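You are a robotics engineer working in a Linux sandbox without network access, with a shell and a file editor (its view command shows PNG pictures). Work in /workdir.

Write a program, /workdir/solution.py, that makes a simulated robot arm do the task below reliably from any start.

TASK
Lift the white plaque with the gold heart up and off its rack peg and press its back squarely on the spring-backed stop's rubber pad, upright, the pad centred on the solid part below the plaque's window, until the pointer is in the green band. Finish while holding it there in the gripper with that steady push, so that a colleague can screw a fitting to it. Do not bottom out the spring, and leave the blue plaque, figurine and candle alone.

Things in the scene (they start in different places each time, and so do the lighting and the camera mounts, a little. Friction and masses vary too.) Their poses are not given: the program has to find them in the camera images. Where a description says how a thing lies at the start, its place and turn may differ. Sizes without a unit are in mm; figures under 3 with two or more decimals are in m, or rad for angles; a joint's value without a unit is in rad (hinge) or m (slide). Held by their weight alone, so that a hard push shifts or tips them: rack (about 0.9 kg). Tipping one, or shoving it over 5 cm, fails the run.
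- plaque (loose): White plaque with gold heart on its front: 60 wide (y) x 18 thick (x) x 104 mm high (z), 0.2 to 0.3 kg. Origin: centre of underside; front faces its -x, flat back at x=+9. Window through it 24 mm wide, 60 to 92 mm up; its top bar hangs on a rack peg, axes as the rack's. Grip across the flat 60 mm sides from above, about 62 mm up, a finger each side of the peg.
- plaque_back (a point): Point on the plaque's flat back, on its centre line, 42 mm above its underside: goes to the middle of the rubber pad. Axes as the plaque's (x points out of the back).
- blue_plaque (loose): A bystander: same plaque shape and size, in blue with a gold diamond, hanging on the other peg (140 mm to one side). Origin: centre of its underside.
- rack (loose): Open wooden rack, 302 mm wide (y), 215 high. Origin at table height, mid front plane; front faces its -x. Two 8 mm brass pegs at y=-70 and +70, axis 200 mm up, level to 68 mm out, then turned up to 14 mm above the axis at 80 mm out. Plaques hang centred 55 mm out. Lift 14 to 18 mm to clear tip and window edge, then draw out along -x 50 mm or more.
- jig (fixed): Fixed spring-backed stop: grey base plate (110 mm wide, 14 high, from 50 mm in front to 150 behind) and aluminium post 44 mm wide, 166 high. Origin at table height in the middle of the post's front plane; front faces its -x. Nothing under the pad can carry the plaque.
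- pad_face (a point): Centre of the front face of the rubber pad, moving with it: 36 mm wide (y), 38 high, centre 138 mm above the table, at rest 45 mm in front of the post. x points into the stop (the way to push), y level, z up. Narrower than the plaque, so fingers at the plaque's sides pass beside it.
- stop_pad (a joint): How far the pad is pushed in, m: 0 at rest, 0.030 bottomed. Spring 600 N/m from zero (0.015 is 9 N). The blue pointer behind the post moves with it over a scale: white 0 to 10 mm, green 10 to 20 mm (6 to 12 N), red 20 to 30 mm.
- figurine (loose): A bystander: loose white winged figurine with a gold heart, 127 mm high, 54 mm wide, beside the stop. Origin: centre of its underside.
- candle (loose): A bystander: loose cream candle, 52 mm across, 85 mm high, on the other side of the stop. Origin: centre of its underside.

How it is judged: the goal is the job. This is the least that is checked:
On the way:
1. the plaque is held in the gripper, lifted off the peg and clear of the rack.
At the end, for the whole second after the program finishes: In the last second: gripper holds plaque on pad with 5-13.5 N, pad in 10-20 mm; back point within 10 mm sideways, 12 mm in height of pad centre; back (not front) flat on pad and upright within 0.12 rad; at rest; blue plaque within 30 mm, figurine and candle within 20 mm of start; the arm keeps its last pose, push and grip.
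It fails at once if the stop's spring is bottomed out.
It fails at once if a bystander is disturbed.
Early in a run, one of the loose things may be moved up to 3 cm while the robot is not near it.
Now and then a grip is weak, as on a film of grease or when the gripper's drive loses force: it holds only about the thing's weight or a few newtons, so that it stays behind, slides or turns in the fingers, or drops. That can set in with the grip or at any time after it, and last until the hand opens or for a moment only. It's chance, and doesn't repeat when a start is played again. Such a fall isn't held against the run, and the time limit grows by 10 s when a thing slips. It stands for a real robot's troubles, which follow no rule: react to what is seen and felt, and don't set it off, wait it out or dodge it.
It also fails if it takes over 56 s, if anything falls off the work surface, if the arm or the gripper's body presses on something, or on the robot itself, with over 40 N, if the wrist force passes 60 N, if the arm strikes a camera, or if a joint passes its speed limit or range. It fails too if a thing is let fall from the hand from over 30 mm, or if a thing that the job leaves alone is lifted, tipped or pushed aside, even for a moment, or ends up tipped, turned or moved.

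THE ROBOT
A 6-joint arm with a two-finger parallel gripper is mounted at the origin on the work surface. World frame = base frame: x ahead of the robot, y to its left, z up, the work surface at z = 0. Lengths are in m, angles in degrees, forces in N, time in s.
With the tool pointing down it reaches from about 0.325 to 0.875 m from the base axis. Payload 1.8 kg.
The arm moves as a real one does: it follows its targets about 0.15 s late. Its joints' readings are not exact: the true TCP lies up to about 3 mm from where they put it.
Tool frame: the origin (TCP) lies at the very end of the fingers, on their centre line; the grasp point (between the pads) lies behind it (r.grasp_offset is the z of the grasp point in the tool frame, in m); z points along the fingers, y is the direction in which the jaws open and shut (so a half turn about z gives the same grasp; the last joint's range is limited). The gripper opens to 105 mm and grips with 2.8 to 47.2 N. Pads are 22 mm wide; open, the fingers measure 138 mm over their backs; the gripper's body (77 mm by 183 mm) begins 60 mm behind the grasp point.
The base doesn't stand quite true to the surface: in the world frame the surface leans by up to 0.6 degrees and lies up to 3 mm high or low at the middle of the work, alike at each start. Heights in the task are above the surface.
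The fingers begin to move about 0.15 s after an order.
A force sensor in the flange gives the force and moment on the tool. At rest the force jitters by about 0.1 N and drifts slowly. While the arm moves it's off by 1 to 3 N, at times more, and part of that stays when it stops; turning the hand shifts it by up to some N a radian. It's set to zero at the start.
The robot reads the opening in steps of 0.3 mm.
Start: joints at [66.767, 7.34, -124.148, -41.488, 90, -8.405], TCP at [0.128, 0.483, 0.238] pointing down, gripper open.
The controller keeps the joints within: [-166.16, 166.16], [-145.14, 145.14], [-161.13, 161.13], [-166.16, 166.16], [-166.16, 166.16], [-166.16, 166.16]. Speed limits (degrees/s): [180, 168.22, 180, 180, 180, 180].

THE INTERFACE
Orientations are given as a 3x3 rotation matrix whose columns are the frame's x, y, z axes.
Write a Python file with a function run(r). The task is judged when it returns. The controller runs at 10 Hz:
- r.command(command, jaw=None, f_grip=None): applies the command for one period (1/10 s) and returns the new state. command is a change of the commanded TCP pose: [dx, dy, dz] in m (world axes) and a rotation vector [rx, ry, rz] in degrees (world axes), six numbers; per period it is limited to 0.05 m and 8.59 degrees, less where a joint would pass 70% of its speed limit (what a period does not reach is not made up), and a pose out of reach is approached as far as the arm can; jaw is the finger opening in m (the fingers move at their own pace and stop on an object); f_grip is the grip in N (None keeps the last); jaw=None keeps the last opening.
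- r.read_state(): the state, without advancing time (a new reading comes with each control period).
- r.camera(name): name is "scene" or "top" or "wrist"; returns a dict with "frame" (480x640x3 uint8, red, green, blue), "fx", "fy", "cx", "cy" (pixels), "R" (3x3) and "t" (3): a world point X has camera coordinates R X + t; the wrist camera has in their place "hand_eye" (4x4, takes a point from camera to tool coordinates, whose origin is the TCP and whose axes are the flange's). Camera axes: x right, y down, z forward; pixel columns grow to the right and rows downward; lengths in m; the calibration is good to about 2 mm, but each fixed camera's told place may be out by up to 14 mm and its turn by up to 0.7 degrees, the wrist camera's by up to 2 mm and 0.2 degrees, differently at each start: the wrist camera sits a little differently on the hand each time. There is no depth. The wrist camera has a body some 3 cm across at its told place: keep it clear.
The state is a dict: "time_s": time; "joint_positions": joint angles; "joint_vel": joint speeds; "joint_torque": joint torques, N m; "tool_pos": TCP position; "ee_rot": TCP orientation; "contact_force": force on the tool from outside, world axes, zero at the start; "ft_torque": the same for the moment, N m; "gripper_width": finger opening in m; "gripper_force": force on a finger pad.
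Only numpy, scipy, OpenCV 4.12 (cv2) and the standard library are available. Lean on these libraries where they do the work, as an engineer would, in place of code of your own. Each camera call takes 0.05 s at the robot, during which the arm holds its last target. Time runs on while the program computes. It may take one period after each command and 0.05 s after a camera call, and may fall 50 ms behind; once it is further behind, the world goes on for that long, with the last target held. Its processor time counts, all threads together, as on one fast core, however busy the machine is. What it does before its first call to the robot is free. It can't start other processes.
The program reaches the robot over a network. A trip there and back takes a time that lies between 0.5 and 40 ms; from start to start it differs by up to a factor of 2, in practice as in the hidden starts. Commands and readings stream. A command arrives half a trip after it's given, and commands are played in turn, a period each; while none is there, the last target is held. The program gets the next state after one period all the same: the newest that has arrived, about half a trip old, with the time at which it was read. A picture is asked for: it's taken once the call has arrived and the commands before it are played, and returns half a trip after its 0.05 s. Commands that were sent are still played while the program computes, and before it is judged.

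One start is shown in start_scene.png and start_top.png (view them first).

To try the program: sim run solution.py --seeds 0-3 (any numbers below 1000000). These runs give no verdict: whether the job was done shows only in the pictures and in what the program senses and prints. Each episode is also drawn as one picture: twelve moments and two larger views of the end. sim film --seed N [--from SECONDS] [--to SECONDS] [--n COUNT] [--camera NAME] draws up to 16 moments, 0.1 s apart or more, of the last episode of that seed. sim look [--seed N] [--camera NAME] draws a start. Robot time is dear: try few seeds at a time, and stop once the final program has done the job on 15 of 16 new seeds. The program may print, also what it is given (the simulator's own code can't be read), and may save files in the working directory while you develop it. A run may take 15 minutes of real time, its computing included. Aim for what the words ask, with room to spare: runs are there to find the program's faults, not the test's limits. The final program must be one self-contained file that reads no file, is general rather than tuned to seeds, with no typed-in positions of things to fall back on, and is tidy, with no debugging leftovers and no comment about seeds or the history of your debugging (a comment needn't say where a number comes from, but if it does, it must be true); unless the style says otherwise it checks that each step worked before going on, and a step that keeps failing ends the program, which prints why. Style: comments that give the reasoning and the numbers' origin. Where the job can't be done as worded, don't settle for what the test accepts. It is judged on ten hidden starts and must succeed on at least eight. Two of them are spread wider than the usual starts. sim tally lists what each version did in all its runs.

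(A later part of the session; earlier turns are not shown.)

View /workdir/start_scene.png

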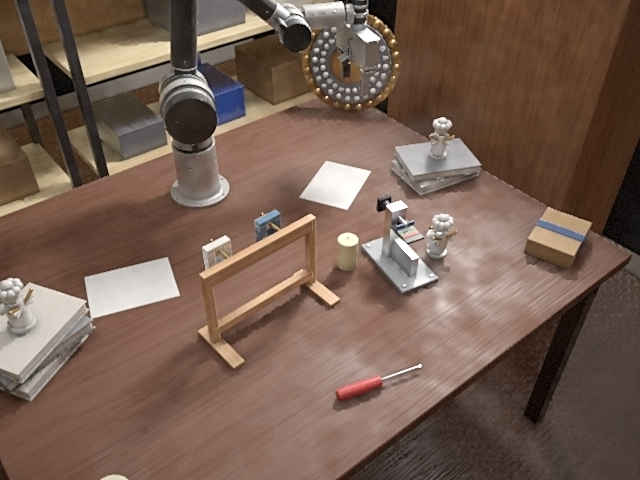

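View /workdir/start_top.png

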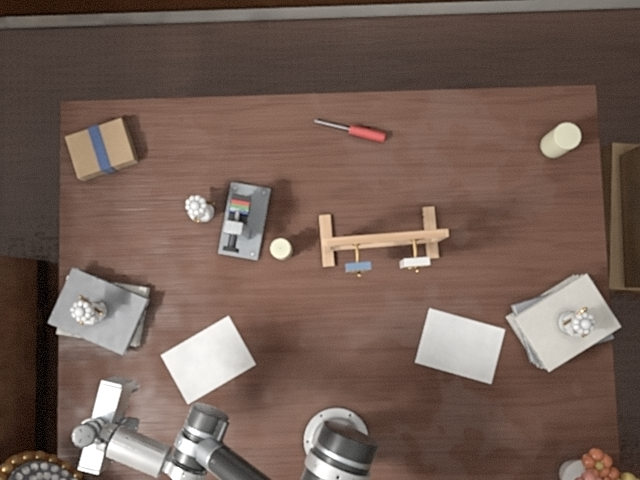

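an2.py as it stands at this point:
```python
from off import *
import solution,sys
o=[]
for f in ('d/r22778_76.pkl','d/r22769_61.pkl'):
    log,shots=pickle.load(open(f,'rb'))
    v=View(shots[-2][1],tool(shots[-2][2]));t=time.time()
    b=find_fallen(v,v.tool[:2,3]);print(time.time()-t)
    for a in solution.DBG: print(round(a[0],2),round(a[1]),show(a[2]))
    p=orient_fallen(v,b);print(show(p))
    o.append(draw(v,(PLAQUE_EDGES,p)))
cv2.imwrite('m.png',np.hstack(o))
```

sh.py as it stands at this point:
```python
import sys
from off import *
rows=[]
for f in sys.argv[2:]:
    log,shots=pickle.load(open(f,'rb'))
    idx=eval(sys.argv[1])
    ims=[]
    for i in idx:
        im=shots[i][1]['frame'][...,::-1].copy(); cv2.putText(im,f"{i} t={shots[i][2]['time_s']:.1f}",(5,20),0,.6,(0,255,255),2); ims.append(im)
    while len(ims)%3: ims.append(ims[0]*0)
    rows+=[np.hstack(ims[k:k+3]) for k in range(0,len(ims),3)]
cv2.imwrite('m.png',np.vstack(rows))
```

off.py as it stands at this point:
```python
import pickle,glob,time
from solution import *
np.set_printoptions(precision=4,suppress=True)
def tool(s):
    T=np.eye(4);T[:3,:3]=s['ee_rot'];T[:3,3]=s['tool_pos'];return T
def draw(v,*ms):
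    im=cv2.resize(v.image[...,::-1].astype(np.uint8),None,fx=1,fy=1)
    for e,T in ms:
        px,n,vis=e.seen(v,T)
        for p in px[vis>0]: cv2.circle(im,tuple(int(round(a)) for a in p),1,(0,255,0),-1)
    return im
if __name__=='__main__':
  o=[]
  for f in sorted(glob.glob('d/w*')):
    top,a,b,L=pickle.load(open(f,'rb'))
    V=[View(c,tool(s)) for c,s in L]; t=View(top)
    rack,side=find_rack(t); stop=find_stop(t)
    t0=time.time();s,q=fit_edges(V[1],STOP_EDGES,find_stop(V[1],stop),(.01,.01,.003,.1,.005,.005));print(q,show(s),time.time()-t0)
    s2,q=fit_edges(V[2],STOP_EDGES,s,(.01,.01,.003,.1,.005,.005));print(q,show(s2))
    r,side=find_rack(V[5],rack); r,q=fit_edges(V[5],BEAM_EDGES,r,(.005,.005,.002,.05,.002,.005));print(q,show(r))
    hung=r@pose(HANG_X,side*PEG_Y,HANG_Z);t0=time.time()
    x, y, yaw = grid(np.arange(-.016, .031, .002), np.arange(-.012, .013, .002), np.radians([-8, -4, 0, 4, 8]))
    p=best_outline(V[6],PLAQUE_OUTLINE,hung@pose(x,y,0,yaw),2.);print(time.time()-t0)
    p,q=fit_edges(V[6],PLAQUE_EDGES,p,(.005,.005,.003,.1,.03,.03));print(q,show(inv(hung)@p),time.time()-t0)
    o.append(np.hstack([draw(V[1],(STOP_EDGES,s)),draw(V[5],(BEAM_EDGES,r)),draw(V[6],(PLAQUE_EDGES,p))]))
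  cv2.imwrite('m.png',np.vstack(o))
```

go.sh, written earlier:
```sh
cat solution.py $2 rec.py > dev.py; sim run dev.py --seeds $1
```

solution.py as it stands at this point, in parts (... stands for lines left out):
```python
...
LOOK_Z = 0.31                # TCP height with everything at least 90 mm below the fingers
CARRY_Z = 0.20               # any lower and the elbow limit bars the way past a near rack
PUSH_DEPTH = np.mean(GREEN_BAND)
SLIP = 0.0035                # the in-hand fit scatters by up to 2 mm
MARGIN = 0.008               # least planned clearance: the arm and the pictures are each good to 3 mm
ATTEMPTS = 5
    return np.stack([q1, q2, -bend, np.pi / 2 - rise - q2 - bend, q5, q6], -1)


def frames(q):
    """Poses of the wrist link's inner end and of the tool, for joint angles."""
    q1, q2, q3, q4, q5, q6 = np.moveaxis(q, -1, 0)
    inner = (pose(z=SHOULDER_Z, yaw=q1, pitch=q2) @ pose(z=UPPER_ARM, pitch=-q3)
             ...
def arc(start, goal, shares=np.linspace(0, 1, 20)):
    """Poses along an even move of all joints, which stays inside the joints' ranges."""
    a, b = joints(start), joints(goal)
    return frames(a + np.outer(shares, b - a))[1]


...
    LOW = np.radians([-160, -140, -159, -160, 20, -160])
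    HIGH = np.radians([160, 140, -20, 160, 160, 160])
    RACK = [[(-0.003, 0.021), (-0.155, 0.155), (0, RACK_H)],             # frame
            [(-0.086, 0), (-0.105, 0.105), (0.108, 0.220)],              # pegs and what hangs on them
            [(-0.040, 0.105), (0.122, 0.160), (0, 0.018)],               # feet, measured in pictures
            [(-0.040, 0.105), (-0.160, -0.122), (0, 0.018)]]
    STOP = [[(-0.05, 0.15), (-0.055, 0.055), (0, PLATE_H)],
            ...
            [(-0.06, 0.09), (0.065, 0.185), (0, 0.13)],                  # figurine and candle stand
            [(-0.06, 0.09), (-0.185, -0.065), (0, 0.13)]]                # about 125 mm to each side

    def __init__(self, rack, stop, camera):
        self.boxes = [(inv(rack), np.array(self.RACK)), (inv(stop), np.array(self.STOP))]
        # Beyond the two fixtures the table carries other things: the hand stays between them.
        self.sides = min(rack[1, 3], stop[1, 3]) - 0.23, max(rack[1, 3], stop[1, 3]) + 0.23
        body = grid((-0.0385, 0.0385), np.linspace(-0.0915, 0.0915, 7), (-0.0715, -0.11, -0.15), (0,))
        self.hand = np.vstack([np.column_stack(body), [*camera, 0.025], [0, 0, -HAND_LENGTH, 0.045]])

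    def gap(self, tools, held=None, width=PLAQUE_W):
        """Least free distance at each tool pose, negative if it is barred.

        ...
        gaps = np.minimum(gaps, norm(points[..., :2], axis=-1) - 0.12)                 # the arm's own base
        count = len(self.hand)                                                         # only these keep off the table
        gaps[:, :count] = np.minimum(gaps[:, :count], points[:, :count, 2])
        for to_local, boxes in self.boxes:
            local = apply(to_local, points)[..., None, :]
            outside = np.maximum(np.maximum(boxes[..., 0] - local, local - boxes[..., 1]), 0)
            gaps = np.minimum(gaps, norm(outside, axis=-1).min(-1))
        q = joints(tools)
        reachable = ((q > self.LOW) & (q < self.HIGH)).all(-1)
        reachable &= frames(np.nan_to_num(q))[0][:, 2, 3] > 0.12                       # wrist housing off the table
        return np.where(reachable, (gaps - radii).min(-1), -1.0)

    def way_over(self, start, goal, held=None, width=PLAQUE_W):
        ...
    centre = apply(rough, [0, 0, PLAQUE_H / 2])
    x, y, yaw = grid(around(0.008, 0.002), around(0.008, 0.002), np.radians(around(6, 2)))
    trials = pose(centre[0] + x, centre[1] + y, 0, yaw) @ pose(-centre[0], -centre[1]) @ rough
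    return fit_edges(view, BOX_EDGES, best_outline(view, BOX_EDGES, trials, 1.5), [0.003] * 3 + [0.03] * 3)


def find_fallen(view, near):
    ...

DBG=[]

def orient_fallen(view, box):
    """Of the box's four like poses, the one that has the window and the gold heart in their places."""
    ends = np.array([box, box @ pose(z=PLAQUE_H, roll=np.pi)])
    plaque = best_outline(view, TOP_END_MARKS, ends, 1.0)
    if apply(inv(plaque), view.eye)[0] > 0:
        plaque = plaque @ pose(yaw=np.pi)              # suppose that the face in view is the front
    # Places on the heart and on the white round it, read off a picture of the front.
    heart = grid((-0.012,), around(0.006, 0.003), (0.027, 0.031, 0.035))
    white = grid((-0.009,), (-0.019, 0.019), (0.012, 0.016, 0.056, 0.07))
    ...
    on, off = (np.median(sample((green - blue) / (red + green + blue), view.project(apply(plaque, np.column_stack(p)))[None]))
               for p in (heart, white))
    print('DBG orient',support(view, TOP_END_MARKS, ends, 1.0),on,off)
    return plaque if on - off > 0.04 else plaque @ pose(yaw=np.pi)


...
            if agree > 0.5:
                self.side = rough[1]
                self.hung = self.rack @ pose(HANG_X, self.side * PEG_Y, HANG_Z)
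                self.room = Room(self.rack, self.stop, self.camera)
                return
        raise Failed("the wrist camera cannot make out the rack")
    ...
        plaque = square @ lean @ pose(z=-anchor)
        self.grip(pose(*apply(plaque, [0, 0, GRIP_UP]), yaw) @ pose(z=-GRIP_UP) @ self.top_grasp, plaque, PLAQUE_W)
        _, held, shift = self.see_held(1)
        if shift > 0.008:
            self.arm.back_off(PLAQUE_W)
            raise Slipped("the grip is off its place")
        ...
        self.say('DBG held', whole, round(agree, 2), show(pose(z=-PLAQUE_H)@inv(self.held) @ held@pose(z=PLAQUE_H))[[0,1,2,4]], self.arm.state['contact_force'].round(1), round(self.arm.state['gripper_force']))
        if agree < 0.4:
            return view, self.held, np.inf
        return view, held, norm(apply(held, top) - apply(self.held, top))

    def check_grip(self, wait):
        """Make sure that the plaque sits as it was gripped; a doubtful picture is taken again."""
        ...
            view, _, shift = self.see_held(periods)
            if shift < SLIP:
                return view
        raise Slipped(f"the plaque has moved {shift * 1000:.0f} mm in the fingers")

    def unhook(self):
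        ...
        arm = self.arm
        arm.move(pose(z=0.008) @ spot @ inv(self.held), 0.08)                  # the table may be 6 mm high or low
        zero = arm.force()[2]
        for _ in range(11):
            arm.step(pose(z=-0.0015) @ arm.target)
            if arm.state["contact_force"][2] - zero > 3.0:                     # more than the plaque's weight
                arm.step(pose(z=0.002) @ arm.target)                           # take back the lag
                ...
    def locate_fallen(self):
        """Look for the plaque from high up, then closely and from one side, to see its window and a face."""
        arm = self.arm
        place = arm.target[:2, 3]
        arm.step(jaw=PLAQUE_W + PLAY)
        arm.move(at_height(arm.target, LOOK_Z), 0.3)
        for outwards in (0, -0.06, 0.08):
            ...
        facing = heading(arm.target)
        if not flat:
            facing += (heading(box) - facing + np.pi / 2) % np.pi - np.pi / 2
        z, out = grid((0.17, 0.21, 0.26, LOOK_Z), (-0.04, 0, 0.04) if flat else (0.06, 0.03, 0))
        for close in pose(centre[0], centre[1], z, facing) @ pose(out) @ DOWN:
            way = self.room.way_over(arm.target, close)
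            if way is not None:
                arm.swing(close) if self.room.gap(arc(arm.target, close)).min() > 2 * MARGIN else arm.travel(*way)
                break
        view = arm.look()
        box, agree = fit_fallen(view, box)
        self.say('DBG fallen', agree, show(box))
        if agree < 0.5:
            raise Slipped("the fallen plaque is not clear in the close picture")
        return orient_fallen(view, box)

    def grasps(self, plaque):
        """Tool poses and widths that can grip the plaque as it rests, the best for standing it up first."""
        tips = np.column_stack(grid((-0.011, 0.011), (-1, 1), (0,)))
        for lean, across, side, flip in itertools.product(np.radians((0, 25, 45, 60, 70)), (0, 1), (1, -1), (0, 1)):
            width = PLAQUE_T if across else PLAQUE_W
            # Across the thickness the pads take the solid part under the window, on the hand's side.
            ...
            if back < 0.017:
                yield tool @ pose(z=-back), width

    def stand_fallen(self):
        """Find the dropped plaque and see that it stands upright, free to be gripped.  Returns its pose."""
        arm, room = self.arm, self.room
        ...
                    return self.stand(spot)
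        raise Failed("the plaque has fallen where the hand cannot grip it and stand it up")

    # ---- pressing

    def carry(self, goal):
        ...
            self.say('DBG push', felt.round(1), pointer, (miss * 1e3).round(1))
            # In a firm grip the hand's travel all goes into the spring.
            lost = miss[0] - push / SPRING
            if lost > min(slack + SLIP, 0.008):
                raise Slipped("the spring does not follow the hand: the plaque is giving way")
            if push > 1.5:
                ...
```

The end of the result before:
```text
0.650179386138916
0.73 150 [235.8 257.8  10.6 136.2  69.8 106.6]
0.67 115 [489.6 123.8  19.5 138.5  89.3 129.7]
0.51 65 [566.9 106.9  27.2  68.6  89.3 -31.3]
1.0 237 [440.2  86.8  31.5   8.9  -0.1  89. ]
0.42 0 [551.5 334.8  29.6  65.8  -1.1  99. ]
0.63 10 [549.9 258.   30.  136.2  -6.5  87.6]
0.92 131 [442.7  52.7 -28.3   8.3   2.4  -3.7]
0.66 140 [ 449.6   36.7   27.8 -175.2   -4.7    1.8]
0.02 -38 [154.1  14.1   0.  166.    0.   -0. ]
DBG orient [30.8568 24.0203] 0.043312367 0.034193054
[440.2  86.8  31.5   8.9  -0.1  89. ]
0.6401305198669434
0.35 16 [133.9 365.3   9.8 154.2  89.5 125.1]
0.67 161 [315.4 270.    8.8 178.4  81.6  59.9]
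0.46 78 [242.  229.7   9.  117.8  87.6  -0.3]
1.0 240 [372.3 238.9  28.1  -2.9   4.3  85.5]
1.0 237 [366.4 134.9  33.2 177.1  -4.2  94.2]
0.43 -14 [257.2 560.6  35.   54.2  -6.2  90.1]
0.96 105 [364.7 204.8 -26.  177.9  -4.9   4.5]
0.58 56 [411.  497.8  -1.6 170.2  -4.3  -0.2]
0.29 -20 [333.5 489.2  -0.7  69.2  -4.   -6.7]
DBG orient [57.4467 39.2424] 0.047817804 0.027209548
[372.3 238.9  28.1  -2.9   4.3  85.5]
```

```bash
cd /workdir; python3 - <<'E'
s=open('solution.py').read()
def rep(a,b):
    global s
    assert s.count(a)>=1,a
    s=s.replace(a,b)
rep('''    return fit_edges(view, BOX_EDGES, best_outline(view, BOX_EDGES, trials, 1.5), [0.003] * 3 + [0.03] * 3)
''','''    rough = best_outline(view, BOX_EDGES, trials, 1.5)
    # It rests level unless a tilt (one end on the stop's plate, say) explains the picture clearly better.
    about_vertical = np.where(abs(rough[2, 2::-1]) > 0.7, 0.03, 1e-4)
    fits = [fit_edges(view, BOX_EDGES, rough, [0.002] * 3 + list(turns)) for turns in (about_vertical, [0.03] * 3)]
    level, tilted = support(view, BOX_EDGES, np.array([fit[0] for fit in fits]), 1.0)
    box, agree = fits[int(tilted > 1.2 * level)]
    resting = abs(apply(box, PLAQUE_POINTS)[:, 2].min() - 0.004) < 0.013 and abs(box[2, :3]).max() > 0.96
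    return box, agree if resting else 0.0
''')
open('solution.py','w').write(s)
E
python3 an2.py; . mk.sh; mk carry drop; bash go.sh 7,8,10 h.py | grep -v "DBG held"; mk push weak;  bash go.sh 9 h.py | tail -32
```

```text
0.8051717281341553
0.0 149 [235.6 258.   10.  136.2  69.6 106.6]
0.68 116 [489.7 123.8  18.3 119.   90.  110.4]
0.0 65 [566.7 106.9  27.5  69.7  90.  -30. ]
0.99 231 [440.2  86.7  31.6   8.8  -0.   90. ]
0.0 -3 [551.5 334.4  30.1  65.1  -1.6  98.1]
0.63 10 [549.9 257.9  30.1 136.2  -6.4  87.6]
0.0 134 [443.8  54.  -18.    8.4   2.6  -3.8]
0.65 131 [ 448.3   31.5    6.1 -174.7   -4.1    0. ]
0.02 -38 [154.1  14.1   0.  166.   -0.   -0. ]
DBG orient [31.5962 23.4265] 0.042924814 0.034136906
[440.2  86.7  31.6   8.8  -0.   90. ]
0.8173835277557373
0.34 16 [133.9 365.3   9.7 149.4  90.  120.3]
0.68 152 [ 314.7  269.3    8.2 -175.2   90.    66.9]
0.47 76 [241.6 229.4   8.8 115.9  90.   -2.7]
0.77 228 [374.1 239.2  27.2  -3.1   0.   90. ]
0.78 225 [367.3 135.   26.2 176.8  -0.   90. ]
0.4 -16 [256.3 562.   32.2  54.3  -6.3  90.4]
0.0 116 [369.2 207.4 -62.3 175.5  -0.    0. ]
0.59 102 [411.1 498.   -1.  170.2  -4.3  -0.4]
0.31 -17 [332.8 489.5  -0.3  69.2  -4.1  -6.2]
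DBG orient [53.15   31.9778] 0.060613558 0.031480886
[374.1 239.2  27.2  -3.1   0.   90. ]
seed 7: ran (19.67 s, 1.96 s of it while the program computed)
  peaks (forces smoothed over 0.04 s; joint_speed as a share of its limit): {'wrist_N': 3.14, 'joint_speed': 0.36}
  printed:
     3.4 s: DBG stop 0.8822658054947143 [533.4 153.7   0.    9.2  -0.   -0. ]
     5.3 s: DBG rack 0.9766825483012731 [ 590.6 -198.2    4.2   -6.6   -0.    -0. ]
     6.4 s: DBG upright 0.8598788075262095 [ 2.   0.8  0.8 -0.2 -0.3 -0.4]
    harness drop 14.5333
    14.7 s: the gripper has lost its force
    15.2 s: the plaque is not between the fingers
    18.2 s: DBG fallen 0.6488922964330005 [453.4 135.5  12.    4.6  -0.   -0. ]
    DBG orient [-50.5771 -41.4686] 0.008735156 0.015431865
    18.2 s: gave up: the plaque has fallen where the hand cannot grip it and stand it up
    log d/r23028_12.pkl
seed 8: ran (20.45 s, 2.03 s of it while the program computed)
  peaks (forces smoothed over 0.04 s; joint_speed as a share of its limit): {'wrist_N': 2.85, 'joint_speed': 0.37}
  printed:
     5.0 s: DBG stop 0.7056027032525164 [ 645.5 -257.5    0.    -3.8   -0.    -0. ]
     7.4 s: DBG rack 0.8570671736131953 [495.9 195.7   1.6  -4.9   0.    0. ]
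     8.4 s: DBG upright 0.9289378013226105 [ 1.   0.3  0.2  0.6 -0.1 -0.3]
    harness drop 15.2333
    15.4 s: the gripper has lost its force
    16.1 s: the plaque is not between the fingers
    19.0 s: DBG fallen 1.0 [363.9 236.6   3.5 165.6   0.    0. ]
    DBG orient [2.5494 9.9213] 0.022514563 0.04818326
    19.0 s: gave up: the plaque has fallen where the hand cannot grip it and stand it up
    log d/r23031_75.pkl
seed 10: ran (19.9 s, 2.02 s of it while the program computed)
  peaks (forces smoothed over 0.04 s; joint_speed as a share of its limit): {'wrist_N': 3.07, 'joint_speed': 0.33}
  printed:
     4.5 s: DBG stop 0.8271349559200122 [ 541.2 -224.8    0.     9.7   -0.    -0. ]
     6.9 s: DBG rack 0.9842752009658216 [564.5 296.    0.6   3.7   0.   -0. ]
     7.9 s: DBG upright 0.9509789109367547 [ 1.  -0.8  0.3  0.2 -0.3 -0.4]
    harness drop 14.5
    14.7 s: the gripper has lost its force
    15.4 s: the plaque is not between the fingers
    18.5 s: DBG fallen 1.0 [ 318.4  174.4   10.  -158.5   88.  -157. ]
    DBG orient [-75.5462 141.8209] 0.01285553 0.01293605
    18.5 s: gave up: the plaque has fallen where the hand cannot grip it and stand it up
    log d/r23031_39.pkl
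seed 7 drawn, picture: /workdir/pics/film_19_7.png
seed 8 drawn, picture: /workdir/pics/film_19_8.png
seed 10 drawn, picture: /workdir/pics/film_19_10.png
3 run
    29.4 s: DBG held False 0.73 [ 0.3 -0.5 -0.5  0. ] [-2.7 -2.6  1.4] 40
    30.1 s: DBG held False 0.75 [-0.  0. -0.  0.] [-3.  -2.6 -3.3] 40
    31.8 s: DBG held False 0.72 [-0.  -0.  -0.1  0. ] [-3.3 -2.2 -3.5] 40
    33.1 s: DBG held False 0.7 [-0. -0. -0.  0.] [-3.2 -3.  -3.2] 40
    33.1 s: DBG post 0.7998799873796296 [-0.1  0.1 -0.  -0.   0.   0. ]
    34.7 s: DBG held False 0.58 [-0.6  0.1 -0.8  0. ] [-4.7 -2.7 -4. ] 40
    34.7 s: DBG push [-1.6  0.2 -0.4] None [4.  0.3 0.5]
    35.5 s: DBG held False 0.78 [-2.5  0.7 -3.3  0. ] [-8.9 -3.8 -0.6] 40
    35.7 s: DBG held False 0.78 [-2.5  0.7 -3.4  0. ] [-8.9 -4.  -0.6] 40
    35.7 s: the plaque has moved 4 mm in the fingers
    37.2 s: DBG held True 0.81 [-0.9  0.2 -1.2  0.4] [-2.8 -2.2 -3. ] 40
    38.7 s: DBG held True 0.73 [ 0.2 -0.1  0.3  0. ] [-3.  -2.4 -3. ] 40
    40.3 s: DBG stand 15.07888148916253 [486.8 187.3   2.   12.   -0.4  -0. ]
    42.2 s: DBG upright 0.9602781593626405 [ 1.4  0.1  1.8 -0.2 -0.1 -0.4]
    44.0 s: DBG held False 0.73 [ 0.3 -0.5 -0.4  0. ] [-2.9 -2.6  2.9] 40
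    44.8 s: DBG held False 0.73 [-0. -0. -0.  0.] [-2.4 -2.6 -4.1] 40
    46.4 s: DBG held False 0.68 [-0.1  0.1 -0.1 -0. ] [-3.2 -2.7 -3.5] 40
    47.7 s: DBG held False 0.71 [-0.1 -0.  -0.1 -0. ] [-3.5 -3.  -2.8] 40
    47.7 s: DBG post 0.6526885116157629 [-0.  0. -0.  0.  0. -0.]
    49.3 s: DBG held False 0.78 [-2.5  0.7 -3.4  0. ] [-4.7 -3.1 -3.7] 40
    49.5 s: DBG held False 0.59 [-0.3  0.  -0.4  0. ] [-4.7 -3.1 -4.3] 40
    49.5 s: DBG push [-1.3 -0.3 -0. ] None [4.1 0.3 0.6]
    50.4 s: DBG held False 0.57 [-0.6  0.1 -0.8  0. ] [-8.  -4.1 -0.6] 40
    50.4 s: DBG push [-5.  -0.4  2.8] None [10.2  0.3  0.8]
    51.2 s: DBG held False 0.76 [-2.5  0.6 -3.4  0. ] [-10.9  -5.   -0.3] 40
    51.4 s: DBG held False 0.76 [-2.6  0.7 -3.4  0. ] [-10.9  -4.9  -0.4] 40
    51.4 s: the plaque has moved 4 mm in the fingers
    52.9 s: DBG held True 0.75 [-1.   0.3 -1.4  0.3] [-2.3 -2.4 -3.5] 40
    54.4 s: DBG held True 0.73 [ 0.3 -0.1  0.5  0.1] [-3.  -2.7 -3.1] 40
    log d/r23086_19.pkl
seed 9 drawn, picture: /workdir/pics/film_20_9.png
1 run
```

```bash
cd /workdir; python3 sh.py "[-3,-2,-1]" d/r23028_12.pkl d/r23031_75.pkl d/r23031_39.pkl; cat > an2.py <<'E'
from off import *
log,shots=pickle.load(open('d/r23086_19.pkl','rb'))
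G=pose(z=GRIP_UP)@DOWN@pose(z=.0115);ims=[]
for n,c,s in shots:
  if any(abs(s['time_s']-t)<.1 for t in (29.35,33.05,35.45)):
    v=View(c,tool(s));p,q=find_held(v,v.tool@inv(G),False);print(show(G@inv(v.tool)@p))
    im=cv2.resize(c['frame'][225:445,210:470,::-1],None,fx=2.5,fy=2.5,interpolation=cv2.INTER_CUBIC)[:,:640]
    px,n,l=UPPER_EDGES.seen(v,p)
    for a in (px[l>0]-[210,225]+.5)*2.5-.5: cv2.circle(im,tuple(int(round(b)) for b in a),1,(0,255,0),-1)
    ims.append(im)
cv2.imwrite('m.png',np.vstack([cv2.imread('m.png'),np.hstack(ims[:3])]))
E
python3 an2.py
```

View /workdir/m.png

```text
[ 0.3 -0.5 -0.3  0.  -0.  -0. ]
[ 0.2 -0.5 -0.4  0.  -0.  -0. ]
[-2.3  0.2 -3.6  0.   0.   0. ]
```

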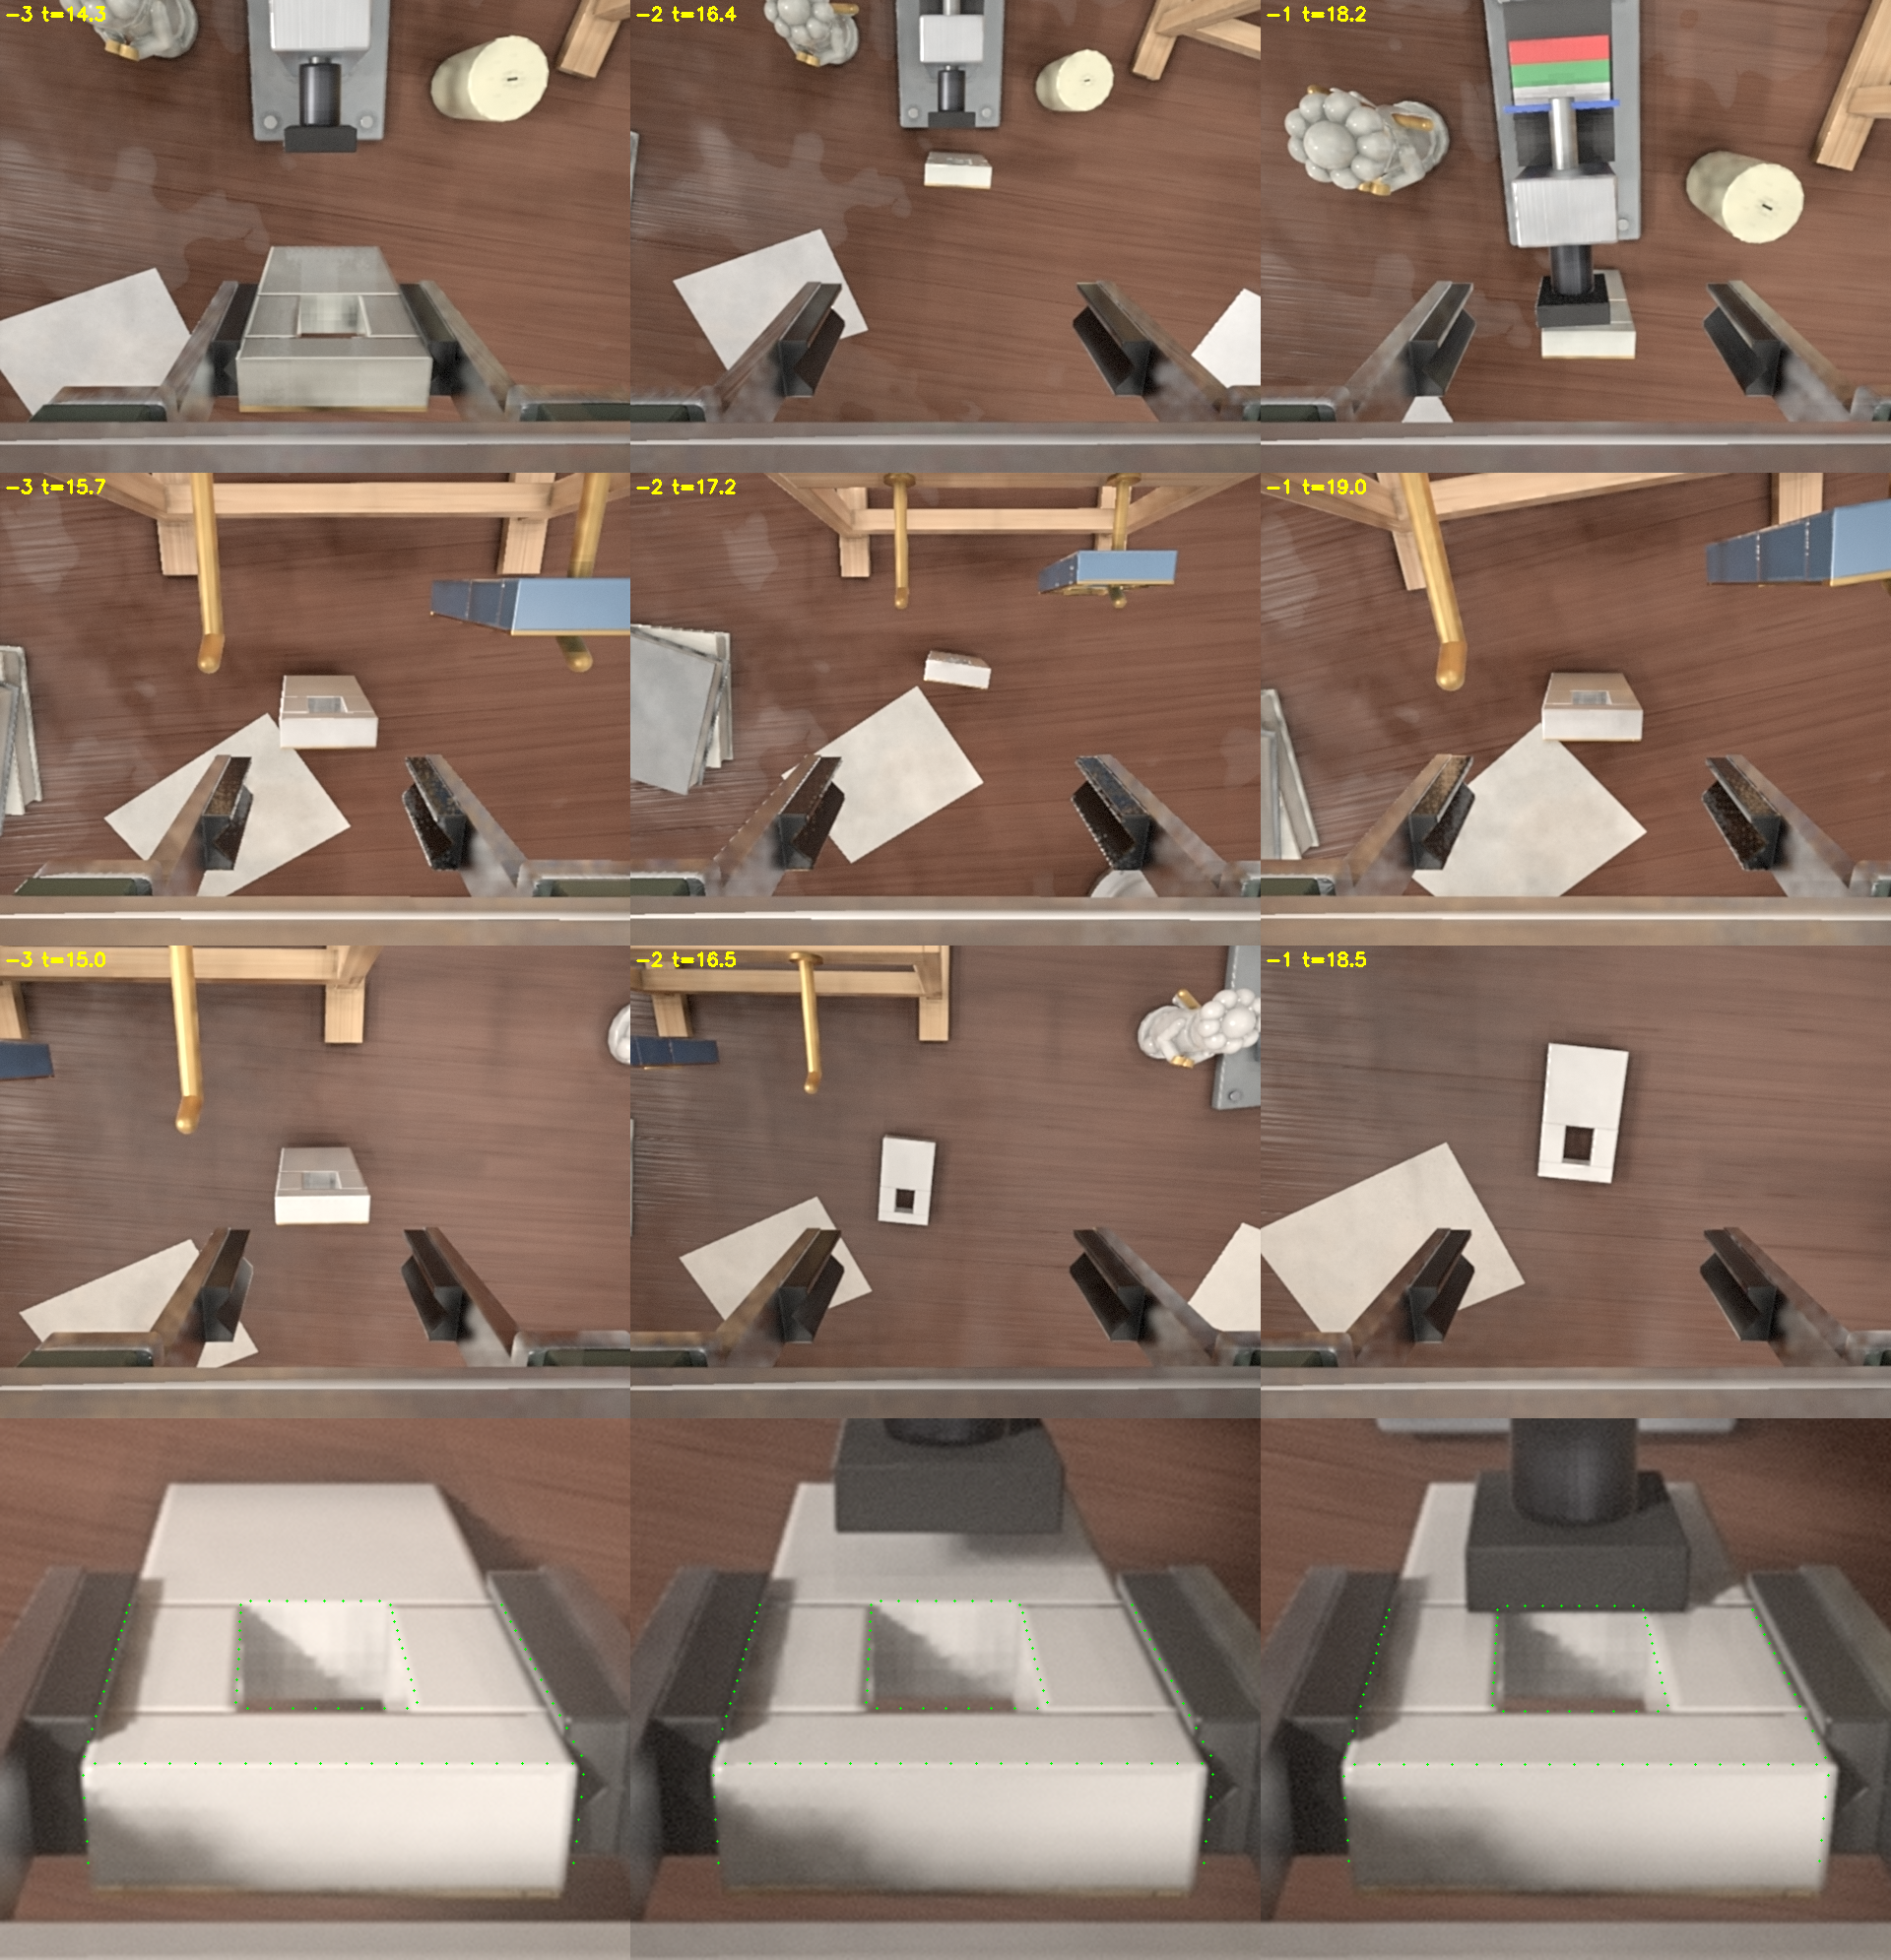

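```bash
cd /workdir; python3 - <<'E'
s=open('solution.py').read()
def rep(a,b):
    global s
    assert s.count(a)>=1,a
    s=s.replace(a,b)
def between(a,b,new):
    global s
    i=s.index(a);j=s.index(b,i);s=s[:i]+new+s[j:]
rep('''            [(-0.086, 0), (-0.105, 0.105), (0.108, 0.220)],              # pegs and what hangs on them
''','''            [(-0.085, 0), (0.055, 0.085), (0.180, 0.220)],               # pegs, thickened so that they
            [(-0.085, 0), (-0.085, -0.055), (0.180, 0.220)],             # cannot pass between the hand's points
''')
rep('''    def __init__(self, rack, stop, camera):
        self.boxes = [(inv(rack), np.array(self.RACK)), (inv(stop), np.array(self.STOP))]
''','''    def __init__(self, rack, white_side, stop, camera):
        blue = [(-0.072, -0.040), -white_side * PEG_Y + np.array([-0.035, 0.035]), (0.108, 0.220)]
        self.boxes = [(inv(rack), np.array([*self.RACK, blue])), (inv(stop), np.array(self.STOP))]
''')
rep("Room(self.rack, self.stop,","Room(self.rack, self.side, self.stop,")
rep('''    def gap(self,''','''    def distance(self, points):
        """From each point to the nearest box."""
        found = []
        for to_local, boxes in self.boxes:
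            local = apply(to_local, points)[..., None, :]
            outside = np.maximum(np.maximum(boxes[..., 0] - local, local - boxes[..., 1]), 0)
            found.append(np.einsum("...i,...i", outside, outside).min(-1))
        return np.sqrt(np.minimum(*found))

    def in_sight(self, eye, points):
        """The share of the points that no box hides from the eye."""
        return np.mean(self.distance(np.linspace(points, eye, 25)[1:]).min(0) > 0)

    def gap(self,''')
between("        for to_local, boxes in self.boxes:\n            local = apply(to_local, points)[..., None, :]\n            outside = np.maximum(np.maximum(boxes[..., 0] - local, local - boxes[..., 1]), 0)\n            gaps","        q = joints(tools)","        gaps = np.minimum(gaps, self.distance(points))\n")
rep("SLIP = 0.0035                # the in-hand fit scatters by up to 2 mm","SLIP = 0.0025                # across the line of sight the in-hand fit scatters by under 1 mm")
rep('''        return view, held, norm(apply(held, top) - apply(self.held, top))
''','''        # Along the line of sight the fit is some four times less sure, so that part counts less.
        shift, sight = apply(held, top) - apply(self.held, top), apply(self.held, top) - self.camera
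        return view, held, norm(shift - 0.75 * sight * (shift @ sight) / (sight @ sight))
''')
rep('f"the plaque has moved {shift * 1000:.0f} mm in the fingers"','"the plaque has moved in the fingers"')
rep("if shift > 0.008:","if shift > 0.006:")
rep("min(slack + SLIP, 0.008)","min(slack + 0.003, 0.008)")
rep("""        for _ in range(11):
            arm.step(pose(z=-0.0015)""","""        for _ in range(16):
            arm.step(pose(z=-0.001)""")
between("def orient_fallen","    # Places on the heart",'''def orient_fallen(view, box, last):
    """Of the box's four like poses, the one that has the window and the gold heart in their places.

    A face seen edge-on or not at all leaves the guess that a short fall from the last pose
    neither turned the plaque head over heels nor spun it round.
    """
    ends = np.array([box, box @ pose(z=PLAQUE_H, roll=np.pi)])
    plaque = ends[np.argmax(ends[:, 2, 2])] if abs(box[2, 2]) > 0.7 else best_outline(view, TOP_END_MARKS, ends, 1.0)
    if apply(inv(plaque), view.eye)[0] > 0:
        plaque = plaque @ pose(yaw=np.pi)              # suppose that the face in view is the front
''')
rep('''    return plaque if on - off > 0.04 else plaque @ pose(yaw=np.pi)''','''    front = on - off > 0.05 or (abs(box[2, 0]) < 0.7 and plaque[:3, 0] @ last[:3, 0] > 0)
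    return plaque if front else plaque @ pose(yaw=np.pi)''')
rep("        place = arm.target[:2, 3]\n","        place, last = arm.target[:2, 3], arm.target @ self.held\n")
rep("orient_fallen(view, box)\n","orient_fallen(view, box, last)\n")
between("        z, out = grid((0.17","        view = arm.look()\n        box, agree",'''        z, out = grid((0.17, 0.21, 0.26, LOOK_Z), (-0.04, 0, -0.08) if flat else (0.05, 0.02, -0.01, -0.04, -0.07))
        views = pose(centre[0], centre[1], z, facing) @ pose(out) @ DOWN
        views = views[self.room.gap(views) > 2 * MARGIN]
        if len(views):
            close = max(views, key=lambda T: self.room.in_sight(apply(T, self.camera), apply(box, PLAQUE_POINTS)))
            if self.room.gap(arc(arm.target, close)).min() > 2 * MARGIN:
                arm.swing(close)
            else:
                self.go_over(close)
''')
rep("np.radians((0, 25, 45, 60, 70))","np.radians((0, 12, 25, 45, 60, 70, 80))")
between("    def stand_fallen","    # ---- pressing",'''    def plan_standing(self, start, plaque):
        """A grasp, and a way to a free spot, that stand the plaque upright; None if there is none.

        The hand grips leaning one way and sets down leaning the other, which turns the plaque.
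        """
        room, spots = self.room, self.spots(np.radians(around(112.5, 22.5)))
        regrips = joints(spots @ self.top_grasp)
        for tool, width in self.grasps(plaque):
            before, held = tool @ pose(z=-BACK_OFF), inv(tool) @ plaque
            if room.gap(line(before, tool), width=width).min() < MARGIN / 2 or not room.way_over(start, before, width=width):
                continue
            ends = spots @ inv(held)
            q = joints(ends)
            effort = abs(q - joints(tool)).max(1) + abs(q - regrips).max(1) + abs(regrips[:, 5])
            order = np.array([k for k in np.argsort(effort) if room.within_limits(q[k])], int)
            for back in (0, BACK_OFF):
                order = order[room.gap(ends[order] @ pose(z=-back), width=width) > 2 * MARGIN] if len(order) else order
            for k in order[:6]:
                way = room.way_over(before, pose(z=0.02) @ ends[k], held, width)
                if way and room.way_over(ends[k] @ pose(z=-BACK_OFF), spots[k] @ pose(z=0.085) @ self.top_grasp):
                    return before, tool, width, way, spots[k]
        return None

    def stand_fallen(self):
        """Find the dropped plaque and see that it stands upright, free to be gripped.  Returns its pose."""
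        arm = self.arm
        plaque = self.locate_fallen()
        if plaque[2, 2] > 0.9 and self.room.gap(pose(z=np.linspace(0, 0.085, 4)) @ plaque @ self.top_grasp).min() > MARGIN:
            return plaque
        plan = self.plan_standing(arm.target, plaque)
        if plan is None:
            raise Failed("the plaque has fallen where the hand cannot grip it and stand it up")
        before, tool, width, way, spot = plan
        self.say('DBG plan', width, show(inv(tool)@plaque), show(spot))
        self.go_over(before, width)
        self.grip(tool, plaque, width)
        arm.move(before, 0.15)
        arm.travel(*way)
        return self.stand(spot)

''')
rep("        reachable = ((q > self.LOW) & (q < self.HIGH)).all(-1)\n        reachable &= frames(np.nan_to_num(q))[0][:, 2, 3] > 0.12                       # wrist housing off the table\n        return np.where(reachable,","        return np.where(self.within_limits(joints(tools)),")
rep("        q = joints(tools)\n","")
rep('''    def distance(self''','''    def within_limits(self, q):
        """Joints in range, and the big housing at the forearm's end well off the table."""
        housing = SHOULDER_Z + UPPER_ARM * np.cos(q[..., 1]) + FOREARM * np.cos(q[..., 1] - q[..., 2])
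        return ((q > self.LOW) & (q < self.HIGH)).all(-1) & (housing > 0.11)

    def distance(self''')
rep("order = np.array([k for k in np.argsort(effort) if room.within_limits(q[k])], int)","order = np.argsort(effort)\n            order = order[room.within_limits(q[order])]")
rep('''        """Poses of the wrist link's inner end and of the tool, for joint angles."""''','x') if False else None
between("def frames(q)","def arc(",'''def tool_pose(q):
    q1, q2, q3, q4, q5, q6 = np.moveaxis(q, -1, 0)
    return (pose(z=SHOULDER_Z, yaw=q1, pitch=q2) @ pose(z=UPPER_ARM, pitch=-q3)
            @ pose(y=WRIST_OFFSET, z=FOREARM, pitch=q4 - np.pi / 2)
            @ pose(WRIST_LINK, roll=q5 + np.pi / 2) @ pose(z=HAND_LENGTH, yaw=q6))


''')
rep("frames(a + np.outer(shares, b - a))[1]","tool_pose(a + np.outer(shares, b - a))")
open('solution.py','w').write(s)
E
cat > mc.py <<'E'
from off import *
from multiprocessing import Pool
import types,collections
def job(rack,side,stop):
    j=Job.__new__(Job);j.r=types.SimpleNamespace(grasp_offset=-.0115);j.camera=np.array([.0792,-.0077,-.1537])
    j.top_grasp=pose(z=GRIP_UP)@DOWN@pose(z=.0115);j.rack,j.side,j.stop=rack,side,stop;j.room=Room(rack,side,stop,j.camera);j.held=inv(j.top_grasp);return j
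def one(k):
    g=np.random.default_rng(k);sg=g.choice([-1,1])
    while True:
        rack=pose(g.uniform(.46,.66),sg*g.uniform(.1,.32),0,g.uniform(-.4,.4));stop=pose(g.uniform(.47,.66),-sg*g.uniform(.12,.33),0,g.uniform(-.3,.3))
        if abs(rack[1,3]-stop[1,3])>.35:break
    side=g.choice([-1,1]);j=job(rack,side,stop)
    A=at_height(rack@pose(CLEAR_X,side*.07)@DOWN,CARRY_Z);B=at_height(j.aim(-.05),CARRY_Z);t=time.time()
    try: via=j.room.detour(A,B,j.held)
    except Failed: return ('nopath',k,show(rack),show(stop))
    t=time.time()-t
    ns=len(j.spots([heading(A)]))*len(j.spots([heading(B)]))
    T=line(A,B,via,np.array([g.choice([0,1,g.random(),g.random()])]))[0];base=pose(T[0,3],T[1,3],0,heading(T)+g.normal(0,.2))
    kind=['up','side','fwd','back'][k%4];s=g.choice([-1,1])
    P=base@{'up':pose(),'side':pose(0,s*.03,.03,roll=-s*np.pi/2),'fwd':pose(-.012,0,.009,pitch=-np.pi/2),'back':pose(.012,0,.009,pitch=np.pi/2)}[kind]
    if j.room.distance(apply(P,PLAQUE_POINTS)).min()==0: return ('invalid',)
    t2=time.time()
    if kind=='up' and j.room.gap(pose(z=np.linspace(0,.085,4))@P@j.top_grasp).min()>MARGIN: ok=True
    else: ok=j.plan_standing(at_height(T,.26),P) is not None
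    return (kind,ok,t,time.time()-t2,norm(apply(P,[0,0,.06])[:2]),ns>0,k)
if __name__=='__main__':
    R=Pool(4).map(one,range(240))
    for r in R:
        if r[0]=='nopath':print(r)
    print(collections.Counter(r[:2] for r in R if len(r)>4),sum(not r[5] for r in R if len(r)>4))
    print(np.percentile([r[2:4] for r in R if len(r)>4],[50,90,100],axis=0))
    print(sorted((r[0],round(float(r[4]),2)) for r in R if len(r)>4 and not r[1]))
    j=job(pose(.5645,.296,0,.065),-1,pose(.5412,-.2248,0,.17))
    b=pose(.3184,.1744,.01,np.radians(-1.5),np.pi/2)@pose(z=PLAQUE_H,roll=np.pi)@pose(yaw=np.pi);print(show(b),b[2,0],j.plan_standing(pose(.4,.2,.26)@DOWN,b) is not None)
E
OMP_NUM_THREADS=1 python3 mc.py
```

```text
Counter({('up', True): 56, ('side', False): 53, ('fwd', False): 38, ('back', False): 28, ('fwd', True): 22, ('side', True): 7, ('up', False): 4}) 0
[[0.0241 0.0675]
 [0.0716 0.1354]
 [0.1996 0.3022]]
[('back', 0.44), ('back', 0.45), ('back', 0.46), ('back', 0.47), ('back', 0.48), ('back', 0.48), ('back', 0.49), ('back', 0.49), ('back', 0.5), ('back', 0.51), ('back', 0.51), ('back', 0.51), ('back', 0.51), ('back', 0.52), ('back', 0.53), ('back', 0.53), ('back', 0.53), ('back', 0.54), ('back', 0.54), ('back', 0.54), ('back', 0.55), ('back', 0.56), ('back', 0.58), ('back', 0.61), ('back', 0.61), ('back', 0.62), ('back', 0.7), ('back', 0.71), ('fwd', 0.3), ('fwd', 0.31), ('fwd', 0.32), ('fwd', 0.33), ('fwd', 0.33), ('fwd', 0.33), ('fwd', 0.34), ('fwd', 0.35), ('fwd', 0.36), ('fwd', 0.36), ('fwd', 0.36), ('fwd', 0.36), ('fwd', 0.36), ('fwd', 0.36), ('fwd', 0.37), ('fwd', 0.37), ('fwd', 0.37), ('fwd', 0.38), ('fwd', 0.38), ('fwd', 0.39), ('fwd', 0.39), ('fwd', 0.39), ('fwd', 0.39), ('fwd', 0.39), ('fwd', 0.4), ('fwd', 0.4), ('fwd', 0.4), ('fwd', 0.41), ('fwd', 0.42), ('fwd', 0.42), ('fwd', 0.43), ('fwd', 0.43), ('fwd', 0.44), ('fwd', 0.47), ('fwd', 0.48), ('fwd', 0.49), ('fwd', 0.49), ('fwd', 0.54), ('side', 0.32), ('side', 0.35), ('side', 0.38), ('side', 0.39), ('side',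 0.41), ('side', 0.42), ('side', 0.42), ('side', 0.43), ('side', 0.43), ('side', 0.44), ('side', 0.44), ('side', 0.44), ('side', 0.44), ('side', 0.45), ('side', 0.46), ('side', 0.46), ('side', 0.46), ('side', 0.46), ('side', 0.46), ('side', 0.47), ('side', 0.47), ('side', 0.47), ('side', 0.47), ('side', 0.47), ('side', 0.48), ('side', 0.48), ('side', 0.48), ('side', 0.49), ('side', 0.49), ('side', 0.5), ('side', 0.5), ('side', 0.51), ('side', 0.52), ('side', 0.52), ('side', 0.54), ('side', 0.54), ('side', 0.55), ('side', 0.56), ('side', 0.57), ('side', 0.58), ('side', 0.59), ('side', 0.63), ('side', 0.63), ('side', 0.63), ('side', 0.65), ('side', 0.65), ('side', 0.65), ('side', 0.65), ('side', 0.65), ('side', 0.66), ('side', 0.66), ('side', 0.69), ('side', 0.7), ('up', 0.31), ('up', 0.43), ('up', 0.54), ('up', 0.55)]
[422.4 171.7  10.   -1.5 -90.    0. ] 0.9999999999999999 False
<sys>:0: UserWarning: Gimbal lock detected. Setting third angle to zero since it is not possible to uniquely determine all angles.
```

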